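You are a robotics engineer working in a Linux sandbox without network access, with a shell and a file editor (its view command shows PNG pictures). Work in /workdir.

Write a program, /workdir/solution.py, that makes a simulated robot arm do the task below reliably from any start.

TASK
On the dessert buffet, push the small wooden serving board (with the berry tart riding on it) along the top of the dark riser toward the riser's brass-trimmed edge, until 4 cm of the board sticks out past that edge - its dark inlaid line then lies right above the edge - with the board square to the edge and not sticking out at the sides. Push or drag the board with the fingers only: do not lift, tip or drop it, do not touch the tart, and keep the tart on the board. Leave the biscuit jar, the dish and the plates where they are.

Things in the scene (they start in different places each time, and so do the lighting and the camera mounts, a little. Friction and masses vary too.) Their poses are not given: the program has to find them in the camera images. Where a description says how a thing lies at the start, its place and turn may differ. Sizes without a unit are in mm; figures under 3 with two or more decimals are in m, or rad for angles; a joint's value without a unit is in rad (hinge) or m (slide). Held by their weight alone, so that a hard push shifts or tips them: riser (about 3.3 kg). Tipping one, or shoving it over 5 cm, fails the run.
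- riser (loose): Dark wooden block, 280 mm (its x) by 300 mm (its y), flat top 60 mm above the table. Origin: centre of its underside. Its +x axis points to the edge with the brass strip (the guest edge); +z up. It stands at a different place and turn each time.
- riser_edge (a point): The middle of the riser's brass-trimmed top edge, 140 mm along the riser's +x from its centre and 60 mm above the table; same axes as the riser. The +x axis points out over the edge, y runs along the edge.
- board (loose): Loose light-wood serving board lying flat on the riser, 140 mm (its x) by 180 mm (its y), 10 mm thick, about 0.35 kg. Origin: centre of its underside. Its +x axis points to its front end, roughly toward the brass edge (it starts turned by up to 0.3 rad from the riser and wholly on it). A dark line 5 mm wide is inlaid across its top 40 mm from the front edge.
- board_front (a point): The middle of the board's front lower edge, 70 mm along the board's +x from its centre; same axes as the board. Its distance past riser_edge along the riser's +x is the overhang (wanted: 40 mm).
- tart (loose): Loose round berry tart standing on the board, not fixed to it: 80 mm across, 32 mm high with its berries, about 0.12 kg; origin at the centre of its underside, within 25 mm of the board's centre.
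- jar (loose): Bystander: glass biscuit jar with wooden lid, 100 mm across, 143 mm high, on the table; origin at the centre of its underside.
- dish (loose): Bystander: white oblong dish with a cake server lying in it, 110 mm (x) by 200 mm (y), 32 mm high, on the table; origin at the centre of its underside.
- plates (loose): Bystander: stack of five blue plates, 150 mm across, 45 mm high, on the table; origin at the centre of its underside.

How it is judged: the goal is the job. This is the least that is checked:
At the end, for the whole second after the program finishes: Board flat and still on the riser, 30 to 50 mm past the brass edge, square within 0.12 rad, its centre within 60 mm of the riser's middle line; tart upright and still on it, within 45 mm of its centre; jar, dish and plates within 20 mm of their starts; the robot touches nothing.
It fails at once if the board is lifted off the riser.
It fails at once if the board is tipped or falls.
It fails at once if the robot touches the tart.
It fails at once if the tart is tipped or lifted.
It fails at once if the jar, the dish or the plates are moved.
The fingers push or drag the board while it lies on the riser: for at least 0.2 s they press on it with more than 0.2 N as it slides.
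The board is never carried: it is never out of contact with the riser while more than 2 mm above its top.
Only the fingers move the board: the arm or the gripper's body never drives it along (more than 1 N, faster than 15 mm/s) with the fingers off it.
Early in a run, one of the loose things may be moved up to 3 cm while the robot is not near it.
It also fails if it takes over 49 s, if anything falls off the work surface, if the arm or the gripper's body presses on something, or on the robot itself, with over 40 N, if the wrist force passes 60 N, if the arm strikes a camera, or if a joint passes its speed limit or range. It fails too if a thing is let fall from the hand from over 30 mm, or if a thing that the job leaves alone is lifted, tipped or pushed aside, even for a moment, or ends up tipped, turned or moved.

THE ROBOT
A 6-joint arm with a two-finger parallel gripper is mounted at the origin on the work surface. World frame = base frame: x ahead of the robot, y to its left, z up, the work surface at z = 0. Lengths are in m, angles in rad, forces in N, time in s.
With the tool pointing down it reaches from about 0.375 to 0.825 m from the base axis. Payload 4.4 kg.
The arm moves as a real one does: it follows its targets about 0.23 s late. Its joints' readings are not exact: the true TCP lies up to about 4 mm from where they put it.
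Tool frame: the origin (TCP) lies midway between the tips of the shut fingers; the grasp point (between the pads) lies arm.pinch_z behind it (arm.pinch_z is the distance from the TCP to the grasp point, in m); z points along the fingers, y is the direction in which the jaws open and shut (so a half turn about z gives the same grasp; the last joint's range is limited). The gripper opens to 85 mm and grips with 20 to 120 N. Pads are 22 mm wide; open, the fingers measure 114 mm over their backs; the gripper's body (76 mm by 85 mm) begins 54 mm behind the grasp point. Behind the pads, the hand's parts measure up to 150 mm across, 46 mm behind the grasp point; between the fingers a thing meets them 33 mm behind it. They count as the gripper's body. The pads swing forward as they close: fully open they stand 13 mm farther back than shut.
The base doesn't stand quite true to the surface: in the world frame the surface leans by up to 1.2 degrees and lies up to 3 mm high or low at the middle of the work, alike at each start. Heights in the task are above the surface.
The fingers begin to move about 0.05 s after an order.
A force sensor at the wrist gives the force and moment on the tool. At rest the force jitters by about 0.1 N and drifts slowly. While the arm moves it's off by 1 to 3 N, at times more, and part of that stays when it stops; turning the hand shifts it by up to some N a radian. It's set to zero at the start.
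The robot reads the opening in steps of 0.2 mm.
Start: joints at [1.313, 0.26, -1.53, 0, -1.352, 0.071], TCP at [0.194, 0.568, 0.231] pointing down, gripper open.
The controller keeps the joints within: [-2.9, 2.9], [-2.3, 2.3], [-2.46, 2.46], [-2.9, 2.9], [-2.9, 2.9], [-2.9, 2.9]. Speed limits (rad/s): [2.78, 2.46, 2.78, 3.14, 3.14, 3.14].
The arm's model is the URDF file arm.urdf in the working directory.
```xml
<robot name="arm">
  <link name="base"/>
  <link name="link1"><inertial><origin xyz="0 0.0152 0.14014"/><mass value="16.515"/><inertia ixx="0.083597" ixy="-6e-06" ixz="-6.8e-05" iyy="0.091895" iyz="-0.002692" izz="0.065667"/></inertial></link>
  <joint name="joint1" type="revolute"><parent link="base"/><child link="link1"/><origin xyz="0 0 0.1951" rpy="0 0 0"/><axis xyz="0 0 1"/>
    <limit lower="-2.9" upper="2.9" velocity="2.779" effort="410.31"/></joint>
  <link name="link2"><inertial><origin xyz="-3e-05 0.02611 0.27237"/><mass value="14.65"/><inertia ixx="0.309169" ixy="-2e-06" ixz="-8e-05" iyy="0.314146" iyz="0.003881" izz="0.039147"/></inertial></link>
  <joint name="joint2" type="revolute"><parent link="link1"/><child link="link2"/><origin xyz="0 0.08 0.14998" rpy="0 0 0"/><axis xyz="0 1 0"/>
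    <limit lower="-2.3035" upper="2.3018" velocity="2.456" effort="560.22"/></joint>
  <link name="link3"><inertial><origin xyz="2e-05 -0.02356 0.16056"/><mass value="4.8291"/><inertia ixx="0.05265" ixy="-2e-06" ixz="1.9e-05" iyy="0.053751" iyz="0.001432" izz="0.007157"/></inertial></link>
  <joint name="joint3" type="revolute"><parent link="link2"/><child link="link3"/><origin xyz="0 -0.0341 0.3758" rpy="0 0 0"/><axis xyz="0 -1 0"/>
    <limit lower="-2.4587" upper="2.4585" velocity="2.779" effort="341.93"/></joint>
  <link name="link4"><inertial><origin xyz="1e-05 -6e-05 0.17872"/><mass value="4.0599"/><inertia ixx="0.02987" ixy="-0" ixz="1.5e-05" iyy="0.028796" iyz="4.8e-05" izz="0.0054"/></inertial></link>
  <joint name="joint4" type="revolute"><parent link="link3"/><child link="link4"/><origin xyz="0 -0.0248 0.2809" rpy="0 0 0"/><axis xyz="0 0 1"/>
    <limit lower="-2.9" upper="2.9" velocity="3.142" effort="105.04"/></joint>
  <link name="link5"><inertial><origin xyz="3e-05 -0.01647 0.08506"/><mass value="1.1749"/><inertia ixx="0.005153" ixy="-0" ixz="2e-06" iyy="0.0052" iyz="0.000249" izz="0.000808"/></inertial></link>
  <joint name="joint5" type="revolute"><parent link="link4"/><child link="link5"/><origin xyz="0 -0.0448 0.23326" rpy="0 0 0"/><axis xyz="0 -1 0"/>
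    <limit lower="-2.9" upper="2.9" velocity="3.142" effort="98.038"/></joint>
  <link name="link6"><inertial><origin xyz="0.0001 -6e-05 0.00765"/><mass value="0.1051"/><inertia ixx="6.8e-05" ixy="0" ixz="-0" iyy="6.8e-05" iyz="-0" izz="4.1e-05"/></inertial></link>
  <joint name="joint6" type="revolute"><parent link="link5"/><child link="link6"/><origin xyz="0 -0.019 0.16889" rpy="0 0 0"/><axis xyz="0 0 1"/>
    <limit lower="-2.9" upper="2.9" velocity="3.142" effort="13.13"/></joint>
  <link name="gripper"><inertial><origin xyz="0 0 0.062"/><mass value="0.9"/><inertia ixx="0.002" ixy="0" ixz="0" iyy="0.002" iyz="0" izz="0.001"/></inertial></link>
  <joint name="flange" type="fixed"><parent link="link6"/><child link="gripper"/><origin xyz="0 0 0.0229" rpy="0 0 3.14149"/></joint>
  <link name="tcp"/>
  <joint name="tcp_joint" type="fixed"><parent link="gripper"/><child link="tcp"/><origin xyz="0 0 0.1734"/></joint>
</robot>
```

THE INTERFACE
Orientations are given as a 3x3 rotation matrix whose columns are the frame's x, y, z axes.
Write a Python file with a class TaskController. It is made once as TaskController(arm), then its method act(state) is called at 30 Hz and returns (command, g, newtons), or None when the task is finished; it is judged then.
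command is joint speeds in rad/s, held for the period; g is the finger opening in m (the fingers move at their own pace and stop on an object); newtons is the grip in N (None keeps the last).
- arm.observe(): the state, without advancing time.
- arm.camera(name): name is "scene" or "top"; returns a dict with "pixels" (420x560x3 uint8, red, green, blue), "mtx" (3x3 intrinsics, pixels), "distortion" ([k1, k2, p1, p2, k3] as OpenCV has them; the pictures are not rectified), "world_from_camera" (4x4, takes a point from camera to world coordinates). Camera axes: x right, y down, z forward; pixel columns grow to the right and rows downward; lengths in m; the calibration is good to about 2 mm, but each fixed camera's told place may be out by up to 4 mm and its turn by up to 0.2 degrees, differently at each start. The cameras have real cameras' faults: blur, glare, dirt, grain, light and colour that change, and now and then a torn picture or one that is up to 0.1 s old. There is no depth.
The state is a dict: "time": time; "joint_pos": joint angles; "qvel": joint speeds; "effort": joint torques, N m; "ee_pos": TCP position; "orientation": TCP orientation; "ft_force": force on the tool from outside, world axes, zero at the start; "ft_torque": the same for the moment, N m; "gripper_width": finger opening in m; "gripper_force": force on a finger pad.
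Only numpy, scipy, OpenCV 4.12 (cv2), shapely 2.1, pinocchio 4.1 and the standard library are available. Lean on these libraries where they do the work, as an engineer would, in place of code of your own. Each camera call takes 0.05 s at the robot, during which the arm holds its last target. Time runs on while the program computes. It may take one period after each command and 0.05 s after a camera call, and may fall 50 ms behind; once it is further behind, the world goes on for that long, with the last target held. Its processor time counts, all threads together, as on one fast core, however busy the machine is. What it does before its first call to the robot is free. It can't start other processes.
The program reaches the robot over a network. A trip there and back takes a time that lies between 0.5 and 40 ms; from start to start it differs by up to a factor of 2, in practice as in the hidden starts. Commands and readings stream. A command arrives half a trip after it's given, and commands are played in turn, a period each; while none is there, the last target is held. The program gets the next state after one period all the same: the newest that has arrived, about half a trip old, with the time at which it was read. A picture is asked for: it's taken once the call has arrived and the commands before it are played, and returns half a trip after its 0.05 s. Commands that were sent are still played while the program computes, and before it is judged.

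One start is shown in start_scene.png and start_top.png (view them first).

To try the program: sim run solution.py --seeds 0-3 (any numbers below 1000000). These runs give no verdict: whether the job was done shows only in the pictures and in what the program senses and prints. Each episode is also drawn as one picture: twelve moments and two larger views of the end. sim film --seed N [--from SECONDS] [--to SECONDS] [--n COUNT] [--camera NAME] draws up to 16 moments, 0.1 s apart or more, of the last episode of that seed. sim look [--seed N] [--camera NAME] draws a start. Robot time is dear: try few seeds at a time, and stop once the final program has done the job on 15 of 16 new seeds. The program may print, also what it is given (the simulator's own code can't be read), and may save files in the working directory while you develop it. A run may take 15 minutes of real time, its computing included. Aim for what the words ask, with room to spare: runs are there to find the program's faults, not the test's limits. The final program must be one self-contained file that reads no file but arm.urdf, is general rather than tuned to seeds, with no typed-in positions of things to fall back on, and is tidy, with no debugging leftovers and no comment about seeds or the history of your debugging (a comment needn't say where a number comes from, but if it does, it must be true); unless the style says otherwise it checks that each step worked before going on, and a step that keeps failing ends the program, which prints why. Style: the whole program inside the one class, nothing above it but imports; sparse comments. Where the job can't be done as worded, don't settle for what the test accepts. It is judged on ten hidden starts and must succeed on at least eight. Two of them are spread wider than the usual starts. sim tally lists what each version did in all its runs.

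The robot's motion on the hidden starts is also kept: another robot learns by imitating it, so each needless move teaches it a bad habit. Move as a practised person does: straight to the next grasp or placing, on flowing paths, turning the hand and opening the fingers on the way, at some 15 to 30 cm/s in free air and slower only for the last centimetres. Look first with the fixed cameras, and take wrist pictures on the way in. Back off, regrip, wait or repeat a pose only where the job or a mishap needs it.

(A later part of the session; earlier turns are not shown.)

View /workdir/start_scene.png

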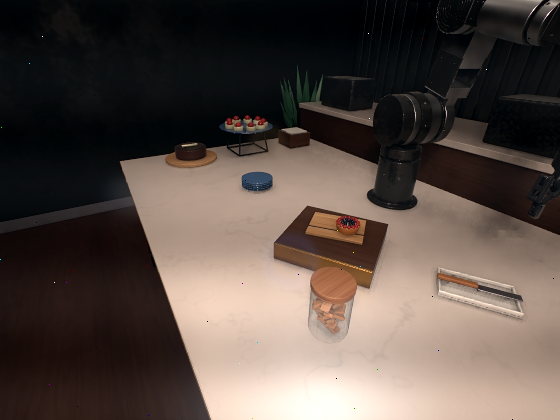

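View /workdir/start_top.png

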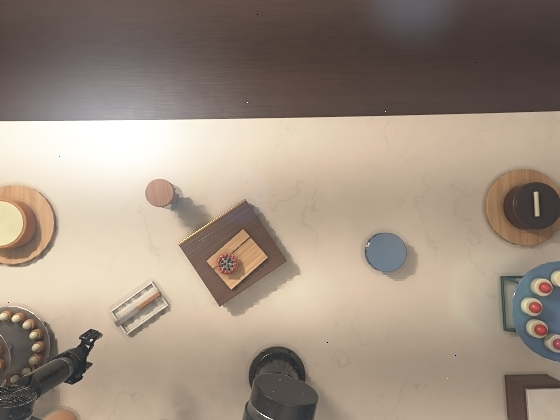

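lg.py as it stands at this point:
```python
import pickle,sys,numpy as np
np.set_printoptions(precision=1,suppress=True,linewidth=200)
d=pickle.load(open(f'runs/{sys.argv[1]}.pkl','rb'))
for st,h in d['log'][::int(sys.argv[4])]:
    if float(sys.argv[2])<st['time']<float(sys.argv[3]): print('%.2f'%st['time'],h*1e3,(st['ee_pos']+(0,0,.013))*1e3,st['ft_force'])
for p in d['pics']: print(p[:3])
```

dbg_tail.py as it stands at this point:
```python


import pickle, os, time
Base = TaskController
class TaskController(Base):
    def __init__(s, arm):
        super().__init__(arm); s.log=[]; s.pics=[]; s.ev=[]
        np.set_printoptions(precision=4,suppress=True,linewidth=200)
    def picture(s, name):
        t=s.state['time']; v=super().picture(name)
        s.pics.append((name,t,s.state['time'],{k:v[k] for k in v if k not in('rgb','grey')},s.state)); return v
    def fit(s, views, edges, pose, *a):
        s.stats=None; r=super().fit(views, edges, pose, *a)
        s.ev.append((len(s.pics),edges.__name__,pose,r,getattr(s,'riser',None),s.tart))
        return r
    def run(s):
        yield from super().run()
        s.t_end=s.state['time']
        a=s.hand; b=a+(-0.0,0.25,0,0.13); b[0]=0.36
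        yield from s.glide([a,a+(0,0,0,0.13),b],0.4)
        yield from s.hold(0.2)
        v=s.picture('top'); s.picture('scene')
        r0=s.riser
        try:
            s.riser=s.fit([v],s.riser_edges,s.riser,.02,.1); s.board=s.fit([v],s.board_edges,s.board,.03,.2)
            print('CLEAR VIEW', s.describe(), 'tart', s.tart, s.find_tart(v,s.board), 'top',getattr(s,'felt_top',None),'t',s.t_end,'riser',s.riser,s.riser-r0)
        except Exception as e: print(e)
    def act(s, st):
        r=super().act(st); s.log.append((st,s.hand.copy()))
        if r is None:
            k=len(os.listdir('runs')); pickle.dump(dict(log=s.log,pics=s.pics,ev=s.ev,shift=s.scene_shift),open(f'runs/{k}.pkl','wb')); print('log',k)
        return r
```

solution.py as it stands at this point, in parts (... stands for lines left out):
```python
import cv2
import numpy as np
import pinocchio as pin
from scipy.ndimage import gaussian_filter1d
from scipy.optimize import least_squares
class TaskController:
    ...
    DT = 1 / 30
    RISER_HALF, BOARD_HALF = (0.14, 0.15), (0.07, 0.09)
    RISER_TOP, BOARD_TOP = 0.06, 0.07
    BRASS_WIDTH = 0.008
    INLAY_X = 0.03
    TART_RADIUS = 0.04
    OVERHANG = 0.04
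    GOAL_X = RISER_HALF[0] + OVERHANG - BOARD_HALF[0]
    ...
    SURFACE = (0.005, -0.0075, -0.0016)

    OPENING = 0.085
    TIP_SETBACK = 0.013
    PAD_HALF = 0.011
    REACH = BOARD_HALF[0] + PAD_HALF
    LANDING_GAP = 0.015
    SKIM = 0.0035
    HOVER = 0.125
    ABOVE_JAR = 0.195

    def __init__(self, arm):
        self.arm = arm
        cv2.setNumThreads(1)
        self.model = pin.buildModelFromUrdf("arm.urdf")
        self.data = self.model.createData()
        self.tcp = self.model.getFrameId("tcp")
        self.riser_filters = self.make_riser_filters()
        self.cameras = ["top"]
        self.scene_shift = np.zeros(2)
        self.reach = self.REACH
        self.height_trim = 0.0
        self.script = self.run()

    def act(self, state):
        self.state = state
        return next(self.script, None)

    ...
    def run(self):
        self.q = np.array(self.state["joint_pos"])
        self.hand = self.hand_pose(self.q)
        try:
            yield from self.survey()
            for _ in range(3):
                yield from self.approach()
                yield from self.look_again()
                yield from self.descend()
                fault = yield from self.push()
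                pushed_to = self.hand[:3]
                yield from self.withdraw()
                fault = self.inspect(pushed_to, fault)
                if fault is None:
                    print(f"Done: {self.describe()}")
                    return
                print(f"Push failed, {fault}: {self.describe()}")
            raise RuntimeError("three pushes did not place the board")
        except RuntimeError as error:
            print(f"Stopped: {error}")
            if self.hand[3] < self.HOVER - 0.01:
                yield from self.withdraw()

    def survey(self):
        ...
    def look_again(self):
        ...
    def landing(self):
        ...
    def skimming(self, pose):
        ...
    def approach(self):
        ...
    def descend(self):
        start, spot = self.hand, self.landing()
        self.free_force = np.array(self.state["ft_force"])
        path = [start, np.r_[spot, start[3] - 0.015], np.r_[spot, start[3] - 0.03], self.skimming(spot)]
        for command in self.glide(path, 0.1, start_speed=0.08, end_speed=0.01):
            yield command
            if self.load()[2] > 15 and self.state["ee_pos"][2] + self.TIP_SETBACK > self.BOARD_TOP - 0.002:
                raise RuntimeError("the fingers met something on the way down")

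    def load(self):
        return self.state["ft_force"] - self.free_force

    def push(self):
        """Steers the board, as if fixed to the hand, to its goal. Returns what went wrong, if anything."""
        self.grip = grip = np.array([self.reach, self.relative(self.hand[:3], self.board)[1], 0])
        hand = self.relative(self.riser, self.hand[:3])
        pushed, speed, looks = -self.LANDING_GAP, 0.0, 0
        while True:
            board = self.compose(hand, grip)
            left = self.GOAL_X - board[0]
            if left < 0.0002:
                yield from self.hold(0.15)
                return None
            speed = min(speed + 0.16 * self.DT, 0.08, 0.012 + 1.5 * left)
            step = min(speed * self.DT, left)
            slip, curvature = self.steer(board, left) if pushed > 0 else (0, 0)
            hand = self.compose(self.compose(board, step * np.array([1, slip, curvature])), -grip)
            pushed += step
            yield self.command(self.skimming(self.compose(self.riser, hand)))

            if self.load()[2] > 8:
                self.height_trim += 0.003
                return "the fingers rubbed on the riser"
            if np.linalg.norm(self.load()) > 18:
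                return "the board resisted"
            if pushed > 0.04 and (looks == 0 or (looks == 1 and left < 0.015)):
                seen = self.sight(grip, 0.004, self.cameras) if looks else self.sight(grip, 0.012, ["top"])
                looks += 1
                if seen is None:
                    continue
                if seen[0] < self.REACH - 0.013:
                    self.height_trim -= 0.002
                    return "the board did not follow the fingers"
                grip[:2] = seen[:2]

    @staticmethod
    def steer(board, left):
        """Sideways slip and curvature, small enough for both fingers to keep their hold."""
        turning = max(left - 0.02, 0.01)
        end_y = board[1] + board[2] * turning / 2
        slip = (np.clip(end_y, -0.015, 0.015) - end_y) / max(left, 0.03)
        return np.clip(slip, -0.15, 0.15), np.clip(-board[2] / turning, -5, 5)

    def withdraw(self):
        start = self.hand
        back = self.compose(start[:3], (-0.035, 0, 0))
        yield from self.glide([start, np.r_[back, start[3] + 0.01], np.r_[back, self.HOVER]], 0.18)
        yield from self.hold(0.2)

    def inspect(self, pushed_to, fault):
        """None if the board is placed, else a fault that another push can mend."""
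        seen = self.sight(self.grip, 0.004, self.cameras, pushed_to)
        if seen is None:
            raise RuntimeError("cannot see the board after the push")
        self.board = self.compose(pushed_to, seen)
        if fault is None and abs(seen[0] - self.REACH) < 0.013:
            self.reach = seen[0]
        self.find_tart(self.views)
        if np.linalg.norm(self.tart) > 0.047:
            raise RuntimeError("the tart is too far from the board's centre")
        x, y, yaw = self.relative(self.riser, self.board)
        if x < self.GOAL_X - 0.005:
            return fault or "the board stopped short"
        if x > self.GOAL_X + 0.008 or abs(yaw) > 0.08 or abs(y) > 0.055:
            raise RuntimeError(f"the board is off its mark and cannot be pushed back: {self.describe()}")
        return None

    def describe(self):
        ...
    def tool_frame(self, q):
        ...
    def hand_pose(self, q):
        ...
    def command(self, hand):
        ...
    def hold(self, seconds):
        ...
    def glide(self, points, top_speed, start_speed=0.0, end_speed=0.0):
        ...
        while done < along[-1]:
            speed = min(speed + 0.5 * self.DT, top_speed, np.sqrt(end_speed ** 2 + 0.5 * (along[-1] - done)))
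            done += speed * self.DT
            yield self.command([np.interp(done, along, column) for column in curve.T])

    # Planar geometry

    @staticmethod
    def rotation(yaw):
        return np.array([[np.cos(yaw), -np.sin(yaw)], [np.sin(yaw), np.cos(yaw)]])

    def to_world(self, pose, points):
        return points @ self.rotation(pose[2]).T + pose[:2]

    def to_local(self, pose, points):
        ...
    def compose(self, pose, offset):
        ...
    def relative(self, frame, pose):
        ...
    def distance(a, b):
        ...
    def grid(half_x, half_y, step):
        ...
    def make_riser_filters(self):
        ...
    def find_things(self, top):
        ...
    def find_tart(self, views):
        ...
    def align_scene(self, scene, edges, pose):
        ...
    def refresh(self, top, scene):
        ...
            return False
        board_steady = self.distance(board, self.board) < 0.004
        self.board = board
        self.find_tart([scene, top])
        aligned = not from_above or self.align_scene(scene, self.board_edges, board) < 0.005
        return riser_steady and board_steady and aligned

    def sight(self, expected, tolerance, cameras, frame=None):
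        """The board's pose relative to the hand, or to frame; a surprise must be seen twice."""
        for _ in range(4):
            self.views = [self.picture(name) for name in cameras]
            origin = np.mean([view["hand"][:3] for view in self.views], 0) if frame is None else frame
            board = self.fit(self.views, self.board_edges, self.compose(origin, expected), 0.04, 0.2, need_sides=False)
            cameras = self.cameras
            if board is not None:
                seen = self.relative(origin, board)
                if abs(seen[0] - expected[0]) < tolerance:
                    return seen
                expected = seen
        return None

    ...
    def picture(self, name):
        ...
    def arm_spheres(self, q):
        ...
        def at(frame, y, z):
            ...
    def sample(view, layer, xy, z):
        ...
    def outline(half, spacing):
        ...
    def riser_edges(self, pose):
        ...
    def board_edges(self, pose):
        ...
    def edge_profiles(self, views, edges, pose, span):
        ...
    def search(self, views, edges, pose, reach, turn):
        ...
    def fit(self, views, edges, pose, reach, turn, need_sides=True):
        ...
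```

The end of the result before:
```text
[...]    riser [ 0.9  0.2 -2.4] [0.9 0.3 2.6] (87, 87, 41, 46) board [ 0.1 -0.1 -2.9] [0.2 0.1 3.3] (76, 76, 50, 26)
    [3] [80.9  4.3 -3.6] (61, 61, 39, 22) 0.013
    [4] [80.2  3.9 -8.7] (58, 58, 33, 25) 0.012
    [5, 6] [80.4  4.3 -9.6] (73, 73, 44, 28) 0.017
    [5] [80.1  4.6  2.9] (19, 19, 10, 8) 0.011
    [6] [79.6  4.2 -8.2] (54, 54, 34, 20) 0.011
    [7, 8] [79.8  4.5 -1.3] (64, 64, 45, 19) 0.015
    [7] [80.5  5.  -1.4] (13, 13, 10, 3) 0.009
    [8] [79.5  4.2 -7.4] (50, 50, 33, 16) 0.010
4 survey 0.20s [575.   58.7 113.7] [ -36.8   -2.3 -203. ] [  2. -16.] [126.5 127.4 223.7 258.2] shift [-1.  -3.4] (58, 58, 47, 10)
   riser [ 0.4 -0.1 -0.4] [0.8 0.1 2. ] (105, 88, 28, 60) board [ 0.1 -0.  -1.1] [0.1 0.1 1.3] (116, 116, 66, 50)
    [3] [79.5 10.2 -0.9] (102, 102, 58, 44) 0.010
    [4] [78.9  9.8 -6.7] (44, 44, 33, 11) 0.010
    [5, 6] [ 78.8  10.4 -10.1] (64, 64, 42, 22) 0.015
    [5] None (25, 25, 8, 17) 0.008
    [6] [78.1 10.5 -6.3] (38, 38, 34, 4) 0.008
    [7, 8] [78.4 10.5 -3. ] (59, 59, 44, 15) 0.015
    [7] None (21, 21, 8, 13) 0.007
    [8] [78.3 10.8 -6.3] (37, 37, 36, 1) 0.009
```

```bash
cd /workdir; python - <<'E'
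s=open('/workdir/solution.py').read()
a=s.index("        self.grip = grip = np"); b=s.index("    @staticmethod\n    def steer")
s=s[:a]+'''        self.grip = np.array([self.reach, self.relative(self.hand[:3], self.board)[1], 0])
        hand = self.relative(self.riser, self.hand[:3])
        pushed, speed, looks = -self.LANDING_GAP, 0.0, 0
        while True:
            board = self.compose(hand, self.grip)
            left = self.GOAL_X - board[0]
            if left < 0.0002:
                yield from self.hold(0.15)
                return None
            speed = min(speed + 0.16 * self.DT, 0.08, 0.012 + 1.5 * left)
            step = min(speed * self.DT, left)
            slip, curvature = self.steer(board, left) if pushed > 0 else (0, 0)
            hand = self.compose(self.compose(board, step * np.array([1, slip, curvature])), -self.grip)
            pushed += step
            yield self.command(self.skimming(self.compose(self.riser, hand)))

            if self.load()[2] > 8:
                self.height_trim += 0.003
                return "the fingers rubbed on the riser"
            if np.linalg.norm(self.load()) > 18:
                return "the board resisted"
            # One look once the board is under way, and one in the last slow centimetres.
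            if pushed > 0.04 and (looks == 0 or (looks == 1 and left < 0.015)):
                seen = self.sight(self.cameras, 0.004) if looks else self.sight(["top"], 0.012)
                looks += 1
                if seen is not None:
                    self.grip[:2] = seen[:2]
                if self.grip[0] < self.REACH - 0.013:
                    self.height_trim -= 0.002
                    return "the board did not follow the fingers"

'''+s[b:]
s=s.replace("self.sight(self.grip, 0.004, self.cameras, pushed_to)","self.sight(self.cameras, 0.004, pushed_to)")
s=s.replace('''    def sight(self, expected, tolerance, cameras, frame=None):
        """The board's pose relative to the hand, or to frame; a surprise must be seen twice."""
''','''    def sight(self, cameras, tolerance, frame=None):
        """The board's pose relative to the hand, or to frame; a surprise must be seen twice."""
        expected = self.grip
''')
s=s.replace("np.r_[back, start[3] + 0.01]","np.r_[back, start[3] + 0.02]")
open('/workdir/solution.py','w').write(s)
s=open('/workdir/dbg_tail.py').read()
s=s.replace("def fit(s, views, edges, pose, *a):","def fit(s, views, edges, pose, *a, **k):").replace("pose, *a)\n","pose, *a, **k)\n")
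s=s.replace("s.tart))","s.tart))\n        if r is None: print('  nofit',len(s.pics),edges.__name__,s.stats)")
a=s.index("            print('CLEAR"); b=s.index("        except Exception")
s=s[:a]+"""            s.find_tart([v])
            print('CLEAR VIEW', s.describe(), 't',s.t_end,'riser',s.riser,s.riser-r0,'pics',len(s.pics)-2)
            e=[e for e in s.ev if e[1]=='board_edges'][0]; print('start',s.relative(e[4],e[3]),e[5],'riser moved',r0-e[4],'reach',s.reach,'margin',np.diff(np.sort([o[0] for o in s.options]))[-1].round())
"""+s[b:]
s=s.replace("a=s.hand; b=a+(-0.0,0.25,0,0.13); b[0]=0.36","a=s.hand; b=a+(-0.0,0.3,0,0.1); b[0]=0.33").replace("a+(0,0,0,0.13)","a+(0,0,0,0.1)")
open('/workdir/dbg_tail.py','w').write(s)
E
cat solution.py dbg_tail.py > dbg.py; sim run dbg.py --seeds 3-6;
```

```text
seed 3: ran (12.02 s, 0.13 s of it while the program computed)
  peaks (forces smoothed over 0.04 s; joint_speed as a share of its limit): {'wrist_N': 2.96, 'joint_speed': 0.23}
  printed:
    Done: overhang 39.8 mm, -14.5 mm off the middle, turned -0.005 rad, tart 14 mm off centre
    CLEAR VIEW overhang 40.3 mm, -14.2 mm off the middle, turned -0.003 rad, tart 16 mm off centre t 8.2583 riser [0.5745 0.0586 0.1134] [-0.0005 -0.0001 -0.0003] pics 9
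    start [-0.0368 -0.0023 -0.203 ] [ 0.002 -0.016] riser moved [0. 0. 0.] reach 0.07856668213870988 margin 35.0
    log 7
seed 4: ran (11.72 s, 0.13 s of it while the program computed)
  peaks (forces smoothed over 0.04 s; joint_speed as a share of its limit): {'wrist_N': 2.45, 'joint_speed': 0.25}
  printed:
    Done: overhang 40.7 mm, -13.4 mm off the middle, turned -0.002 rad, tart 12 mm off centre
    CLEAR VIEW overhang 40.0 mm, -13.6 mm off the middle, turned -0.004 rad, tart 12 mm off centre t 8.0583 riser [ 0.5177  0.0062 -0.59  ] [ 0.     -0.     -0.0003] pics 9
    start [-0.0163 -0.0052 -0.1982] [ 0.004 -0.012] riser moved [0. 0. 0.] reach 0.07636765387569373 margin 21.0
    log 8
seed 5: ran (11.52 s, 0.12 s of it while the program computed)
  peaks (forces smoothed over 0.04 s; joint_speed as a share of its limit): {'wrist_N': 2.32, 'joint_speed': 0.25}
  printed:
    Done: overhang 39.7 mm, -14.6 mm off the middle, turned -0.003 rad, tart 8 mm off centre
    CLEAR VIEW overhang 39.7 mm, -14.4 mm off the middle, turned -0.003 rad, tart 8 mm off centre t 7.9167 riser [ 0.4622  0.0997 -0.305 ] [-0.0003  0.     -0.0009] pics 9
    start [-0.0378 -0.005  -0.2718] [-0.006  0.   ] riser moved [0. 0. 0.] reach 0.0776328373807154 margin 35.0
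    log 6
seed 6: ran (11.67 s, 0.11 s of it while the program computed)
  peaks (forces smoothed over 0.04 s; joint_speed as a share of its limit): {'wrist_N': 1.89, 'joint_speed': 0.24}
  printed:
    Done: overhang 39.9 mm, 3.8 mm off the middle, turned -0.000 rad, tart 27 mm off centre
    CLEAR VIEW overhang 39.6 mm, 4.2 mm off the middle, turned 0.003 rad, tart 27 mm off centre t 7.9333 riser [ 0.5468 -0.0067 -0.1728] [ 0.     -0.0002 -0.0004] pics 9
    start [-0.0011  0.0072 -0.1017] [0.008 0.028] riser moved [0. 0. 0.] reach 0.07690456212272152 margin 19.0
    log 5
seed 3 drawn, picture: /workdir/pics/film_24_3.png
seed 4 drawn, picture: /workdir/pics/film_24_4.png
seed 5 drawn, picture: /workdir/pics/film_24_5.png
seed 6 drawn, picture: /workdir/pics/film_24_6.png
4 run
```

```bash
cd /workdir; python lg.py 6 2.4 8.2 2; cat > zs.py <<'E'
import pickle,sys,numpy as np
for k in sys.argv[1:]:
    d=pickle.load(open(f'runs/{k}.pkl','rb'))
    P=np.array([st['ee_pos'] for st,h in d['log']]); H=np.array([h for st,h in d['log']]); F=np.array([st['ft_force'] for st,h in d['log']]);Q=np.array([st['joint_pos'] for st,h in d['log']])
    z=(P[:,2]+.013-(P[:,0]*.005-P[:,1]*.0075+.0584))*1e3
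    low=np.flatnonzero(H[:,3]<H[:,3].min()+.003); i0=low[0]+np.argmin(H[low[:12],3]); u=np.array([np.cos(H[i0,2]),np.sin(H[i0,2])]); s=(P[:,:2]-H[i0,:2])@u*1e3
    r=np.arange(i0,low[-1]+5); m=r[s[r]>8]
    print(k,'z min %.1f; while pushing %.1f..%.1f; at 5mm %.1f; dFz max %.1f q3 %.2f'%(z[r].min(),z[m].min(),z[m].max(),z[r[s[r]>5][0]],(F[r,2]-F[i0-25,2]).max(),abs(Q[:,2]).max()))
E
python zs.py 5 6 7 8
```

View /workdir/pics/film_24_5.png

```text
2.42 [ 336.   148.8 -567.2  136.6] [328.6 174.6 165.2] [ 0.2 -3.8 -0.9]
2.49 [ 336.6  147.1 -574.6  129.7] [332.  166.8 160. ] [ 1.6 -2.4  0.2]
2.56 [ 336.7  146.8 -576.   125. ] [334.8 160.4 154.1] [ 2.8 -2.3  0.1]
2.73 [ 336.6  146.7 -575.8  118.4] [336.7 150.4 135.7] [ 1.7 -0.5  0.1]
2.79 [ 336.6  146.7 -575.7  111.8] [335.6 148.3 129.4] [ 2.3 -1.2 -0.1]
2.86 [ 336.6  146.7 -575.6  105.1] [335.6 147.7 124.9] [ 0.9 -1.1 -0.4]
2.92 [ 336.5  146.7 -575.6   98.4] [336.6 147.9 121. ] [ 2.8 -1.5  0.1]
2.99 [ 336.5  146.7 -575.6   91.8] [337.5 148.2 116.6] [ 1.9 -2.   1.1]
3.06 [ 336.5  146.7 -575.5   85.1] [337.8 148.2 111.2] [ 1.7 -1.7  0.3]
3.12 [ 336.5  146.7 -575.5   78.5] [337.7 148.  104.9] [ 1.8 -2.4  0.6]
3.19 [ 336.5  146.7 -575.5   72.8] [337.3 147.6  98. ] [ 2.1 -2.   1.5]
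3.26 [ 336.5  146.7 -575.5   68.2] [337.  147.3  91. ] [ 0.7 -1.1  1.8]
3.33 [ 336.5  146.7 -575.5   64.9] [336.7 147.   84. ] [ 0.7 -1.3  1.6]
3.39 [ 336.5  146.7 -575.5   62.8] [336.2 146.6  77.5] [ 1.8 -1.1 -0.1]
3.46 [ 336.7  146.6 -575.5   62.5] [335.8 146.3  72. ] [-0.  -1.4 -0.4]
3.52 [ 337.4  146.1 -575.5   62.5] [335.7 146.2  67.8] [ 1.7 -0.9 -0.8]
3.59 [ 338.8  145.2 -575.5   62.5] [335.6 146.2  64.9] [ 1.  -0.8 -0.4]
3.66 [ 340.7  144.  -575.5   62.5] [336.  146.2  63.7] [ 1.3 -0.8 -0.7]
3.73 [ 343.2  142.3 -575.5   62.5] [336.9 146.   63.3] [ 2.  -0.6 -0. ]
3.79 [ 346.4  140.3 -575.5   62.6] [337.7 145.3  63. ] [ 1.8 -1.4 -0.1]
3.86 [ 350.1  137.9 -575.5   62.6] [338.3 143.8  62.5] [ 2.2 -1.1 -0.2]
3.92 [ 354.2  134.5 -564.5   62.7] [338.8 141.5  61.4] [ 0.8 -1.3 -0.2]
3.99 [ 358.5  131.  -553.1   62.7] [340.9 139.4  60.9] [ 1.4 -1.   0.1]
4.06 [ 362.9  127.6 -541.7   62.8] [344.9 137.6  61.2] [ 1.8 -0.8  0.9]
4.12 [ 367.3  124.2 -530.3   62.8] [350.  135.6  61.9] [-6.2 -0.4 -1.2]
4.19 [ 371.7  120.9 -519.    62.9] [354.9 132.9  62.4] [ 1.  -0.2 -0.2]
4.26 [ 376.1  117.6 -507.6   62.9] [359.2 129.8  62.4] [0.9 0.6 1.2]
4.33 [ 380.6  114.4 -496.3   62.9] [363.7 126.5  62.3] [ 0.4 -0.1  2.4]
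4.39 [ 385.2  111.2 -485.    63. ] [367.7 123.1  62.2] [ 0.8 -0.3  2.2]
4.51 [ 389.7  108.  -473.8   63. ] [375.3 117.4  62.3] [-0.2  0.   0.8]
4.58 [ 394.3  104.9 -462.6   63.1] [379.  114.8  62.3] [ 0.8 -0.1  1.7]
4.64 [ 399.   101.8 -451.5   63.1] [382.5 112.4  62.4] [ 1.5  0.3 -1.3]
4.71 [ 403.6   98.8 -440.3   63.2] [386.5 109.9  62.7] [ 0.3  0.2 -1.2]
4.78 [ 408.3   95.9 -429.2   63.2] [390.8 107.2  63.1] [-1.  -0.5 -1.1]
4.84 [ 413.1   93.  -418.    63.3] [395.4 104.4  63.4] [-0.6  0.4 -1.3]
4.91 [ 417.8   90.1 -406.9   63.3] [400.1 101.4  63.6] [ 0.3  0.8 -2.3]
4.97 [ 422.6   87.3 -395.7   63.4] [404.7  98.4  63.5] [-1.   0.5  0.1]
5.04 [ 427.4   84.6 -384.6   63.4] [409.4  95.4  63.5] [0.7 0.9 1. ]
5.11 [ 432.3   81.9 -373.4   63.4] [414.2  92.5  63.4] [0.5 1.  1.7]
5.17 [ 437.2   79.2 -362.3   63.5] [419.1  89.7  63.5] [ 0.8 -0.6  2.5]
5.24 [ 442.1   76.7 -351.2   63.5] [424.   87.   63.5] [-0.4 -0.4  1.8]
5.31 [ 446.7   74.3 -340.9   63.6] [429.   84.3  63.6] [ 0.8 -0.8  0.4]
5.38 [ 450.8   72.3 -331.6   63.6] [434.1  81.7  63.6] [-0.3  0.1 -0.1]
5.44 [ 454.6   70.4 -323.2   63.6] [439.2  79.1  63.6] [ 0.2 -0.4 -1.4]
5.51 [ 458.    68.9 -316.9   63.7] [444.3  76.8  63.6] [-0.1 -0.3  0.2]
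5.58 [ 461.1   67.7 -313.1   63.7] [449.2  74.7  63.7] [ 1.7 -0.5 -0.6]
5.64 [ 463.9   66.7 -310.7   63.7] [453.5  72.8  63.8] [ 0.6 -0.1 -0.6]
5.71 [ 466.4   65.8 -309.1   63.7] [456.5  70.9  63.8] [ 0.4 -0.3  1. ]
5.78 [ 468.7   65.1 -308.    63.8] [459.5  69.4  63.8] [ 0.5 -0.   0.4]
5.84 [ 470.9   64.4 -307.2   63.8] [462.3  68.1  64. ] [ 0.4 -0.6  0.1]
6.01 [ 472.9   63.7 -306.6   63.8] [468.2  65.9  64.2] [ 0.9 -0.9 -0.7]
6.08 [ 474.7   63.1 -306.1   63.8] [469.5  65.4  64.1] [ 0.3 -0.5  1.6]
6.14 [ 476.3   62.5 -305.8   63.8] [470.5  64.9  64.2] [ 0.2  0.  -0.1]
6.21 [ 477.7   62.  -305.6   63.8] [472.   64.4  64.4] [ 0.4 -0.6 -1.1]
6.28 [ 479.1   61.6 -305.4   63.8] [473.7  63.8  64.6] [ 0.   0.2 -1.2]
6.34 [ 480.3   61.2 -305.2   63.8] [475.6  63.3  64.8] [ 0.6 -0.7 -1. ]
6.41 [ 481.3   60.9 -305.1   63.9] [477.3  62.8  64.8] [ 0.4 -0.5  0.9]
6.47 [ 482.3   60.6 -305.    63.9] [478.7  62.2  64.5] [ 0.2 -0.4  1.2]
6.54 [ 483.2   60.3 -304.9   63.9] [479.8  61.7  64.3] [ 0.5 -0.1  1.1]
6.61 [ 483.6   60.1 -304.9   63.9] [480.8  61.3  64.1] [0.2 0.  1.2]
6.67 [ 483.6   60.1 -304.9   63.9] [481.8  61.   64.1] [ 0.4 -0.3  1.8]
6.74 [ 483.1   60.3 -304.9   64.1] [482.7  60.7  64.1] [ 0.1 -1.   0.1]
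6.81 [ 480.9   61.  -304.9   65.6] [483.4  60.5  64.2] [ 0.6 -0.5 -1. ]
6.88 [ 476.9   62.3 -304.9   68.3] [483.6  60.4  64.2] [ 0.9 -0.3 -1. ]
6.94 [ 471.5   64.  -304.9   72.8] [483.4  60.3  64.2] [ 1.7 -0.6 -0.3]
7.01 [ 465.1   66.  -304.9   79.5] [482.9  60.2  64.6] [ 1.7 -0.7 -0.7]
7.08 [ 459.4   67.8 -304.9   87.7] [481.9  60.3  66.6] [ 1.8 -1.3 -0.2]
7.14 [ 455.5   69.  -304.9   95.7] [477.7  61.1  69.8] [ 1.4 -1.1 -0.6]
7.21 [ 453.    69.8 -304.9  103.1] [471.   62.7  74.6] [ 0.6  0.1 -0. ]
7.28 [ 451.5   70.3 -304.9  109.7] [464.7  64.6  81.6] [ 1.4 -1.8  0.9]
7.34 [ 450.7   70.5 -304.9  115.2] [460.6  66.5  90.5] [ 0.2 -0.5  0.7]
7.41 [ 450.4   70.6 -304.9  119.5] [458.4  68.1  99.8] [ 1.2 -2.3  1.2]
7.47 [ 450.2   70.6 -304.9  122.7] [457.2  69.4 108.1] [ 2.5 -1.1  0.3]
7.54 [ 450.2   70.7 -304.9  124.6] [455.8  70.2 114.2] [ 0.9 -1.3  1. ]
7.61 [ 450.2   70.7 -304.9  125. ] [453.7  70.4 117.9] [ 1.7 -1.6  0.1]
7.67 [ 450.2   70.7 -304.9  125. ] [451.6  70.3 119.8] [ 1.2 -0.7 -0.2]
7.74 [ 450.2   70.7 -304.9  125. ] [449.9  70.1 120.7] [ 1.5 -0.6 -0.3]
7.81 [ 450.2   70.7 -304.9  125.6] [448.7  69.9 121. ] [ 1.5 -0.7  0. ]
7.98 [ 450.2   70.7 -304.9  128.3] [447.8  69.9 121.7] [ 1.6 -0.7 -0.2]
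8.05 [ 450.    71.2 -304.9  133.3] [447.7  69.9 122.3] [ 2.1 -0.6 -0.3]
8.12 [ 449.4   72.6 -304.9  140.4] [447.4  69.9 123.1] [ 1.9 -1.3 -0.6]
8.18 [ 448.2   75.7 -304.9  149.2] [447.3  70.  125.3] [ 1.9 -0.9 -0.7]
('top', 0.0, 0.05)
('scene', 0.05, 0.1)
('top', 2.5917, 2.6417)
('scene', 2.6417, 2.6917)
('top', 4.3917, 4.4417)
('top', 5.8417, 5.8917)
('scene', 5.8917, 5.9417)
('top', 7.8083, 7.8583)
('scene', 7.8583, 7.9167)
('top', 10.1167, 10.1667)
('scene', 10.1667, 10.2167)
5 z min 2.0; while pushing 2.8..4.8; at 5mm 2.4; dFz max 2.9 q3 2.10
6 z min 1.8; while pushing 1.9..4.5; at 5mm 2.0; dFz max 2.3 q3 2.33
7 z min 2.1; while pushing 2.9..4.9; at 5mm 2.6; dFz max 3.5 q3 2.13
8 z min 1.9; while pushing 2.0..4.6; at 5mm 1.9; dFz max 3.8 q3 2.16
```

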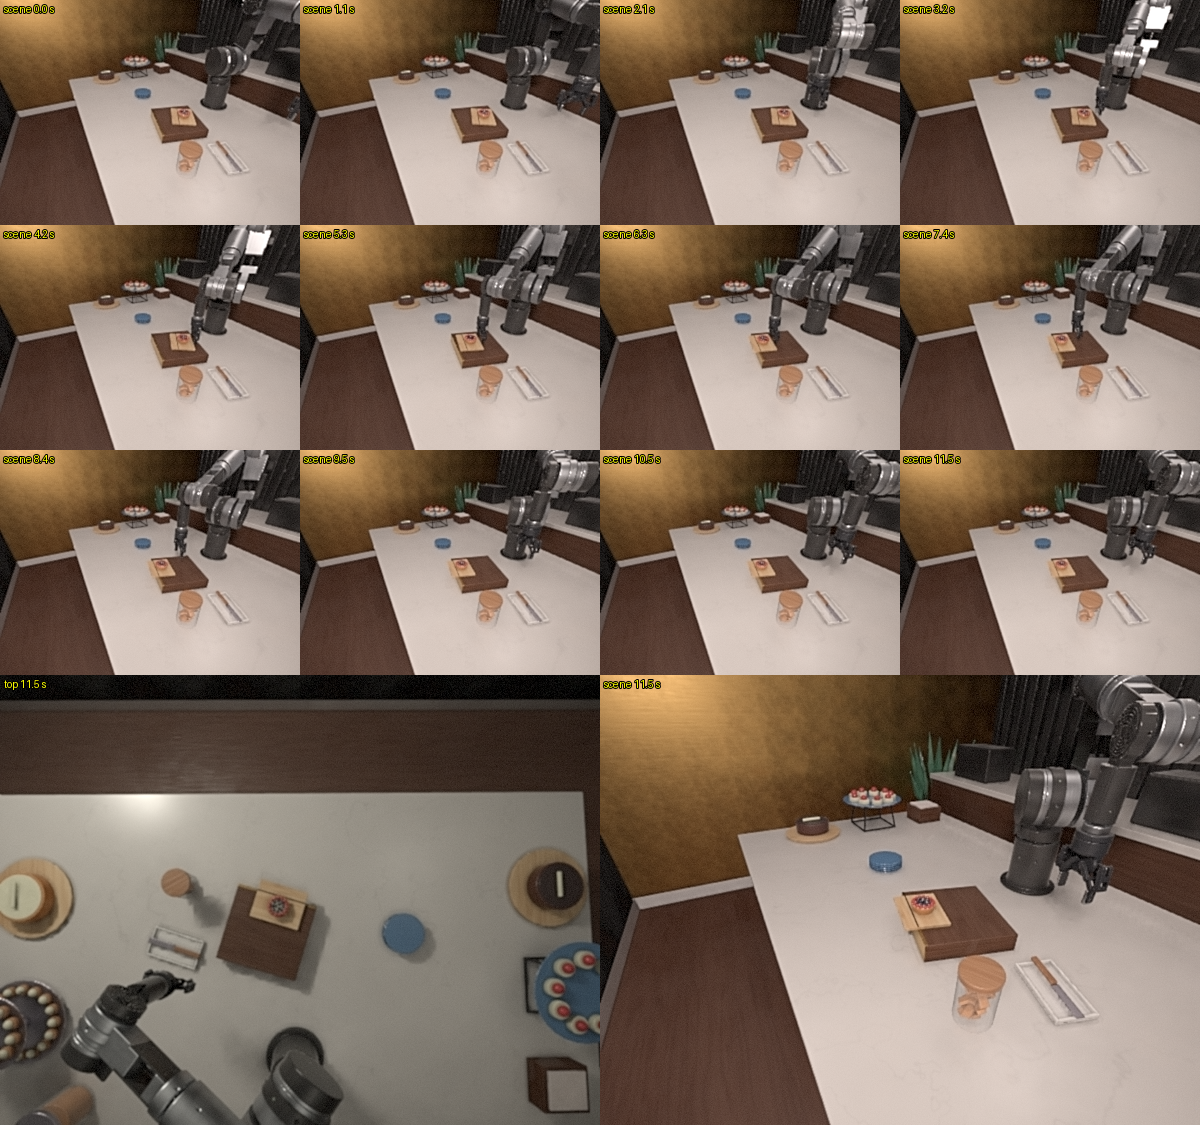

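```bash
cd /workdir; python - <<'E'
s=open('/workdir/solution.py').read()
s=s.replace("SKIM = 0.0035","SKIM = 0.004")
s=s.replace("""            speed = min(speed + 0.16 * self.DT, 0.08, 0.012 + 1.5 * left)
""","""            speed = min(speed + 0.16 * self.DT, 0.04 if pushed < 0.005 else 0.08, 0.014 + 1.8 * left)
""")
s=s.replace("""        self.state = state
        return next""","""        self.state = state
        self.forces = self.forces[-2:] + [state["ft_force"]]
        return next""")
s=s.replace("""        self.height_trim = 0.0
""","""        self.height_trim = 0.0
        self.forces = []
""")
s=s.replace("""np.array(self.state["ft_force"])""","np.median(self.forces, 0)")
s=s.replace("""return self.state["ft_force"] - self.free_force""","return np.median(self.forces, 0) - self.free_force")
open('/workdir/solution.py','w').write(s)
E
cat solution.py dbg_tail.py > dbg.py; sim run dbg.py --seeds 7-14 | grep -v drawn
cat > df.py <<'E'
import pickle,sys,numpy as np,cv2
ims=[]
for k in sys.argv[1:]:
    d=pickle.load(open(f'runs/{k}.pkl','rb')); a,b=[d['pics'][i][3]['pixels'] for i in (0,-2)]
    g=[cv2.cvtColor(x,cv2.COLOR_RGB2GRAY) for x in (a,b)]
    im=np.dstack([g[0],g[0],g[1]])[110:350,90:470].copy(); cv2.putText(im,k,(5,20),0,.7,(0,0,255),2); ims.append(im)
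ims+=[ims[0]*0]*(-len(ims)%4)
cv2.imwrite('pics/df.png',np.vstack([np.hstack(ims[i:i+4]) for i in range(0,len(ims),4)]))
E
python df.py $(seq 1 16)
```

View /workdir/pics/df.png

```text
seed 7: ran (11.79 s, 0.17 s of it while the program computed)
  peaks (forces smoothed over 0.04 s; joint_speed as a share of its limit): {'wrist_N': 3.22, 'joint_speed': 0.23}
  printed:
    Done: overhang 39.9 mm, 16.9 mm off the middle, turned -0.002 rad, tart 42 mm off centre
    CLEAR VIEW overhang 39.7 mm, 17.2 mm off the middle, turned 0.002 rad, tart 41 mm off centre t 8.025 riser [ 0.57    0.0605 -0.3816] [-0.0001  0.0001 -0.0005] pics 9
    start [-0.0289  0.0194  0.1903] [-0.018 -0.038] riser moved [0. 0. 0.] reach 0.0772977943417906 margin 18.0
    log 9
seed 8: ran (11.56 s, 0.13 s of it while the program computed)
  peaks (forces smoothed over 0.04 s; joint_speed as a share of its limit): {'wrist_N': 1.94, 'joint_speed': 0.23}
  printed:
    Done: overhang 39.4 mm, -6.7 mm off the middle, turned -0.009 rad, tart 31 mm off centre
    CLEAR VIEW overhang 39.6 mm, -6.7 mm off the middle, turned -0.001 rad, tart 31 mm off centre t 7.825 riser [0.5394 0.1023 0.4018] [-0.0003 -0.0001 -0.    ] pics 9
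    start [-0.0056 -0.0045 -0.0761] [0.008 0.03 ] riser moved [0. 0. 0.] reach 0.07815920987484413 margin 30.0
    log 10
seed 9: ran (11.84 s, 0.12 s of it while the program computed)
  peaks (forces smoothed over 0.04 s; joint_speed as a share of its limit): {'wrist_N': 3.26, 'joint_speed': 0.29}
  printed:
    Done: overhang 39.8 mm, 18.1 mm off the middle, turned -0.002 rad, tart 16 mm off centre
    CLEAR VIEW overhang 40.1 mm, 18.2 mm off the middle, turned -0.001 rad, tart 16 mm off centre t 8.2083 riser [ 0.4893 -0.0634  0.3855] [-0.0003 -0.      0.0001] pics 9
    start [-0.0119  0.0215  0.2513] [-0.008 -0.012] riser moved [0. 0. 0.] reach 0.08332406102981187 margin 31.0
    log 11
seed 10: ran (12.17 s, 0.15 s of it while the program computed)
  peaks (forces smoothed over 0.04 s; joint_speed as a share of its limit): {'wrist_N': 1.97, 'joint_speed': 0.28}
  printed:
    Done: overhang 40.2 mm, -7.3 mm off the middle, turned 0.001 rad, tart 28 mm off centre
    CLEAR VIEW overhang 40.7 mm, -6.9 mm off the middle, turned -0.003 rad, tart 27 mm off centre t 8.5083 riser [ 0.5035 -0.1343 -0.4934] [ 0.     -0.      0.0003] pics 9
    start [-0.0202 -0.0173  0.2043] [0.008 0.024] riser moved [0. 0. 0.] reach 0.07699507621735428 margin 18.0
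    log 12
seed 11: ran (11.82 s, 0.12 s of it while the program computed)
  peaks (forces smoothed over 0.04 s; joint_speed as a share of its limit): {'wrist_N': 2.73, 'joint_speed': 0.27}
  printed:
    Done: overhang 40.9 mm, 11.7 mm off the middle, turned 0.002 rad, tart 14 mm off centre
    CLEAR VIEW overhang 41.0 mm, 11.5 mm off the middle, turned 0.002 rad, tart 15 mm off centre t 8.2167 riser [ 0.4439 -0.0096 -0.6574] [0.     0.0003 0.0002] pics 9
    start [-0.035   0.0228 -0.2239] [-0.002  0.012] riser moved [0. 0. 0.] reach 0.07520921749791445 margin 26.0
    log 14
seed 12: ran (11.34 s, 0.15 s of it while the program computed)
  peaks (forces smoothed over 0.04 s; joint_speed as a share of its limit): {'wrist_N': 3.48, 'joint_speed': 0.25}
  printed:
    Done: overhang 40.8 mm, -15.2 mm off the middle, turned 0.000 rad, tart 30 mm off centre
    CLEAR VIEW overhang 41.4 mm, -15.0 mm off the middle, turned -0.003 rad, tart 30 mm off centre t 7.7083 riser [ 0.479   0.1438 -0.451 ] [-0.0003 -0.      0.0003] pics 9
    start [-0.0262 -0.0126 -0.2309] [ 0.01  -0.028] riser moved [0. 0. 0.] reach 0.0781685371539272 margin 30.0
    log 13
seed 13: ran (12.06 s, 0.13 s of it while the program computed)
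  peaks (forces smoothed over 0.04 s; joint_speed as a share of its limit): {'wrist_N': 2.0, 'joint_speed': 0.24}
  printed:
    Done: overhang 40.7 mm, 4.9 mm off the middle, turned -0.001 rad, tart 20 mm off centre
    CLEAR VIEW overhang 41.0 mm, 5.0 mm off the middle, turned 0.001 rad, tart 20 mm off centre t 8.3583 riser [ 0.5413 -0.0446 -0.3347] [-0.0005  0.0003 -0.0006] pics 9
    start [-0.0376  0.0233 -0.2989] [0.012 0.016] riser moved [0. 0. 0.] reach 0.08042235353187849 margin 18.0
    log 15
seed 14: ran (11.57 s, 0.12 s of it while the program computed)
  peaks (forces smoothed over 0.04 s; joint_speed as a share of its limit): {'wrist_N': 1.59, 'joint_speed': 0.26}
  printed:
    Done: overhang 39.8 mm, 10.6 mm off the middle, turned -0.001 rad, tart 24 mm off centre
    CLEAR VIEW overhang 41.0 mm, 10.4 mm off the middle, turned 0.004 rad, tart 23 mm off centre t 7.975 riser [0.4641 0.082  0.5065] [-0.001  -0.0004 -0.0002] pics 9
    start [-0.0147  0.0037  0.1295] [0.01  0.022] riser moved [0. 0. 0.] reach 0.07678058412063829 margin 17.0
    log 16
8 run
```

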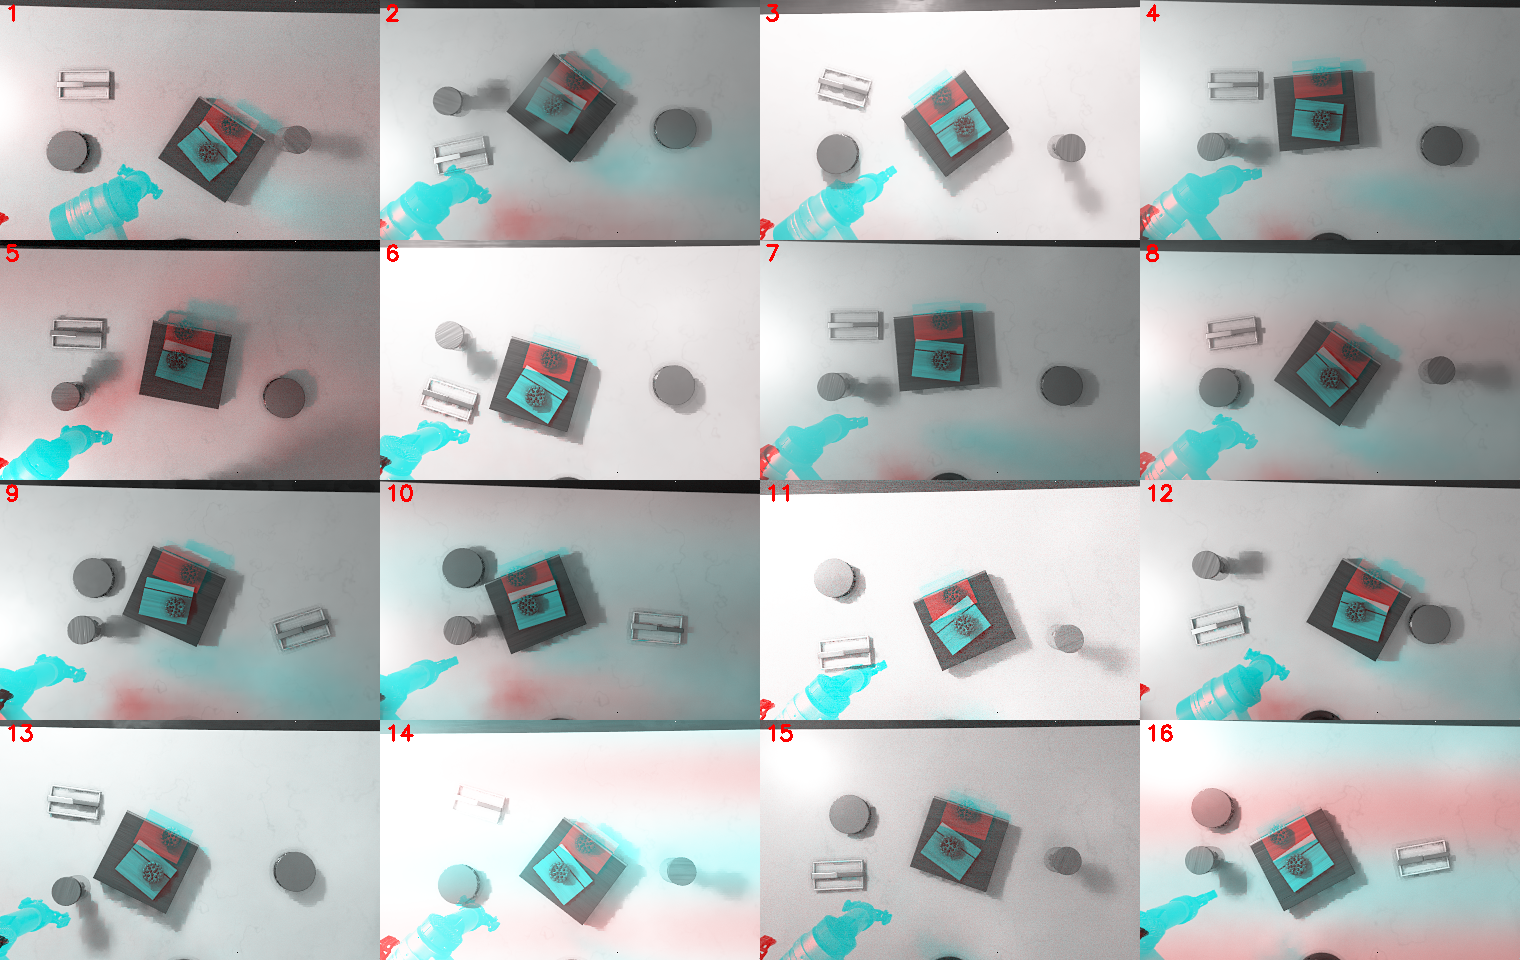

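```bash
cd /workdir; python - <<'E'
s=open('/workdir/solution.py').read()
s=s.replace("""        if np.linalg.norm(self.tart) > 0.047:
            raise RuntimeError("the tart is too far from the board's centre")
""","")
s=s.replace("""{self.describe()}")
        return None
""","""{self.describe()}")
        if np.linalg.norm(self.tart) > 0.045:
            raise RuntimeError(f"the tart is too far from the board's centre: {self.describe()}")
        return None
""")
s=s.replace("self.height_trim -= 0.002","self.height_trim -= 0.003")
open('/workdir/solution.py','w').write(s)
E
cat > t5.py <<'E'

Base=TaskController
class TaskController(Base):
    def run(s):
        s.q=np.array(s.state['joint_pos']); s.hand=s.hand_pose(s.q)
        yield from s.survey()
        r,b,t=s.riser,s.board,s.tart
        while s.state['time']<7:
            yield from s.hold(.2)
            v=s.picture('top'); r2=s.fit([v],s.riser_edges,s.riser,.04,.2); b2=s.fit([v],s.board_edges,s.board,.04,.3)
            if r2 is None or b2 is None: print(s.state['time'],'nofit'); continue
            s.riser,s.board=r2,b2; s.find_tart([v])
            if max(s.distance(r,r2),s.distance(b,b2),np.linalg.norm(t-s.tart)/2)>.002: print(s.state['time'],(r2-r).round(4),(b2-b).round(4),s.tart-t)
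            r,b,t=r2,b2,s.tart
E
cat solution.py t5.py > ident.py; sim run ident.py --seeds 7-12 | grep -v -e drawn -e peaks
t(){ (cat solution.py; printf '\nB0=TaskController\nclass TaskController(B0):\n%b\n' "$2"; cat dbg_tail.py) > inj.py; echo "== $3"; sim run inj.py --seeds $1-$1 | grep -v -e drawn -e '1 run'; }
t 9 '    def survey(s):\n        yield from super().survey()\n        s.riser=s.riser+(.026,-.015,.05); s.board=s.board+(.026,-.015,.05)' moved
t 13 '    def survey(s):\n        yield from super().survey()\n        s.height_trim=.0075' high
t 14 '    def survey(s):\n        yield from super().survey()\n        s.height_trim=-.005' low
t 11 '    def push(s):\n        s.n=getattr(s,"n",0)+1; s.GOAL_X=.11-.009*(s.n==1)\n        r=yield from super().push()\n        s.GOAL_X=.11\n        return r' short
```

```text
seed 7: ran (8.53 s, 0.12 s of it while the program computed)
seed 8: ran (8.3 s, 0.12 s of it while the program computed)
seed 9: ran (8.3 s, 0.13 s of it while the program computed)
seed 10: ran (8.54 s, 0.12 s of it while the program computed)
seed 11: ran (8.54 s, 0.12 s of it while the program computed)
seed 12: ran (8.3 s, 0.12 s of it while the program computed)
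6 run
== moved
seed 9: ran (12.26 s, 0.1 s of it while the program computed)
  peaks (forces smoothed over 0.04 s; joint_speed as a share of its limit): {'wrist_N': 3.23, 'joint_speed': 0.28}
  printed:
    Done: overhang 39.6 mm, 17.7 mm off the middle, turned -0.003 rad, tart 14 mm off centre
    CLEAR VIEW overhang 40.0 mm, 17.7 mm off the middle, turned -0.002 rad, tart 16 mm off centre t 8.625 riser [ 0.4893 -0.0634  0.3854] [-0.0005 -0.0002  0.0009] pics 11
    start [-0.0119  0.0215  0.2513] [-0.008 -0.012] riser moved [ 0.0002  0.0002 -0.0009] reach 0.0834704675155178 margin 31.0
    log 17
== high
seed 13: ran (17.17 s, 0.13 s of it while the program computed)
  peaks (forces smoothed over 0.04 s; joint_speed as a share of its limit): {'wrist_N': 13.42, 'joint_speed': 0.26}
  printed:
    Push failed, the board did not follow the fingers: overhang -110.6 mm, 23.2 mm off the middle, turned -0.299 rad, tart 18 mm off centre
    Push failed, the fingers rubbed on the riser: overhang -62.1 mm, 12.7 mm off the middle, turned -0.188 rad, tart 20 mm off centre
    Push failed, the board did not follow the fingers: overhang -62.3 mm, 12.7 mm off the middle, turned -0.190 rad, tart 20 mm off centre
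    Stopped: three pushes did not place the board
    CLEAR VIEW overhang -62.3 mm, 12.7 mm off the middle, turned -0.187 rad, tart 20 mm off centre t 13.5333 riser [ 0.5417 -0.0448 -0.335 ] [-0.0001  0.     -0.0009] pics 25
    start [-0.0376  0.0233 -0.2989] [0.012 0.016] riser moved [0. 0. 0.] reach 0.081 margin 18.0
    log 18
== low
seed 14: stopped at 4.17 s: the force at the wrist passed 60 N (4.17 s, 0.12 s of it while the program computed)
  peaks (forces smoothed over 0.04 s; joint_speed as a share of its limit): {'wrist_N': 63.66, 'joint_speed': 0.26}
== short
seed 11: ran (15.05 s, 0.12 s of it while the program computed)
  peaks (forces smoothed over 0.04 s; joint_speed as a share of its limit): {'wrist_N': 2.68, 'joint_speed': 0.26}
  printed:
    Push failed, the board stopped short: overhang 32.0 mm, 12.6 mm off the middle, turned 0.003 rad, tart 15 mm off centre
    Done: overhang 41.0 mm, 14.0 mm off the middle, turned 0.003 rad, tart 12 mm off centre
    CLEAR VIEW overhang 40.8 mm, 13.7 mm off the middle, turned 0.002 rad, tart 14 mm off centre t 11.45 riser [ 0.4441 -0.0098 -0.6571] [0.0002 0.0001 0.0005] pics 13
    start [-0.035   0.0228 -0.2239] [-0.002  0.012] riser moved [0. 0. 0.] reach 0.07628030336311904 margin 26.0
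    log 19
```

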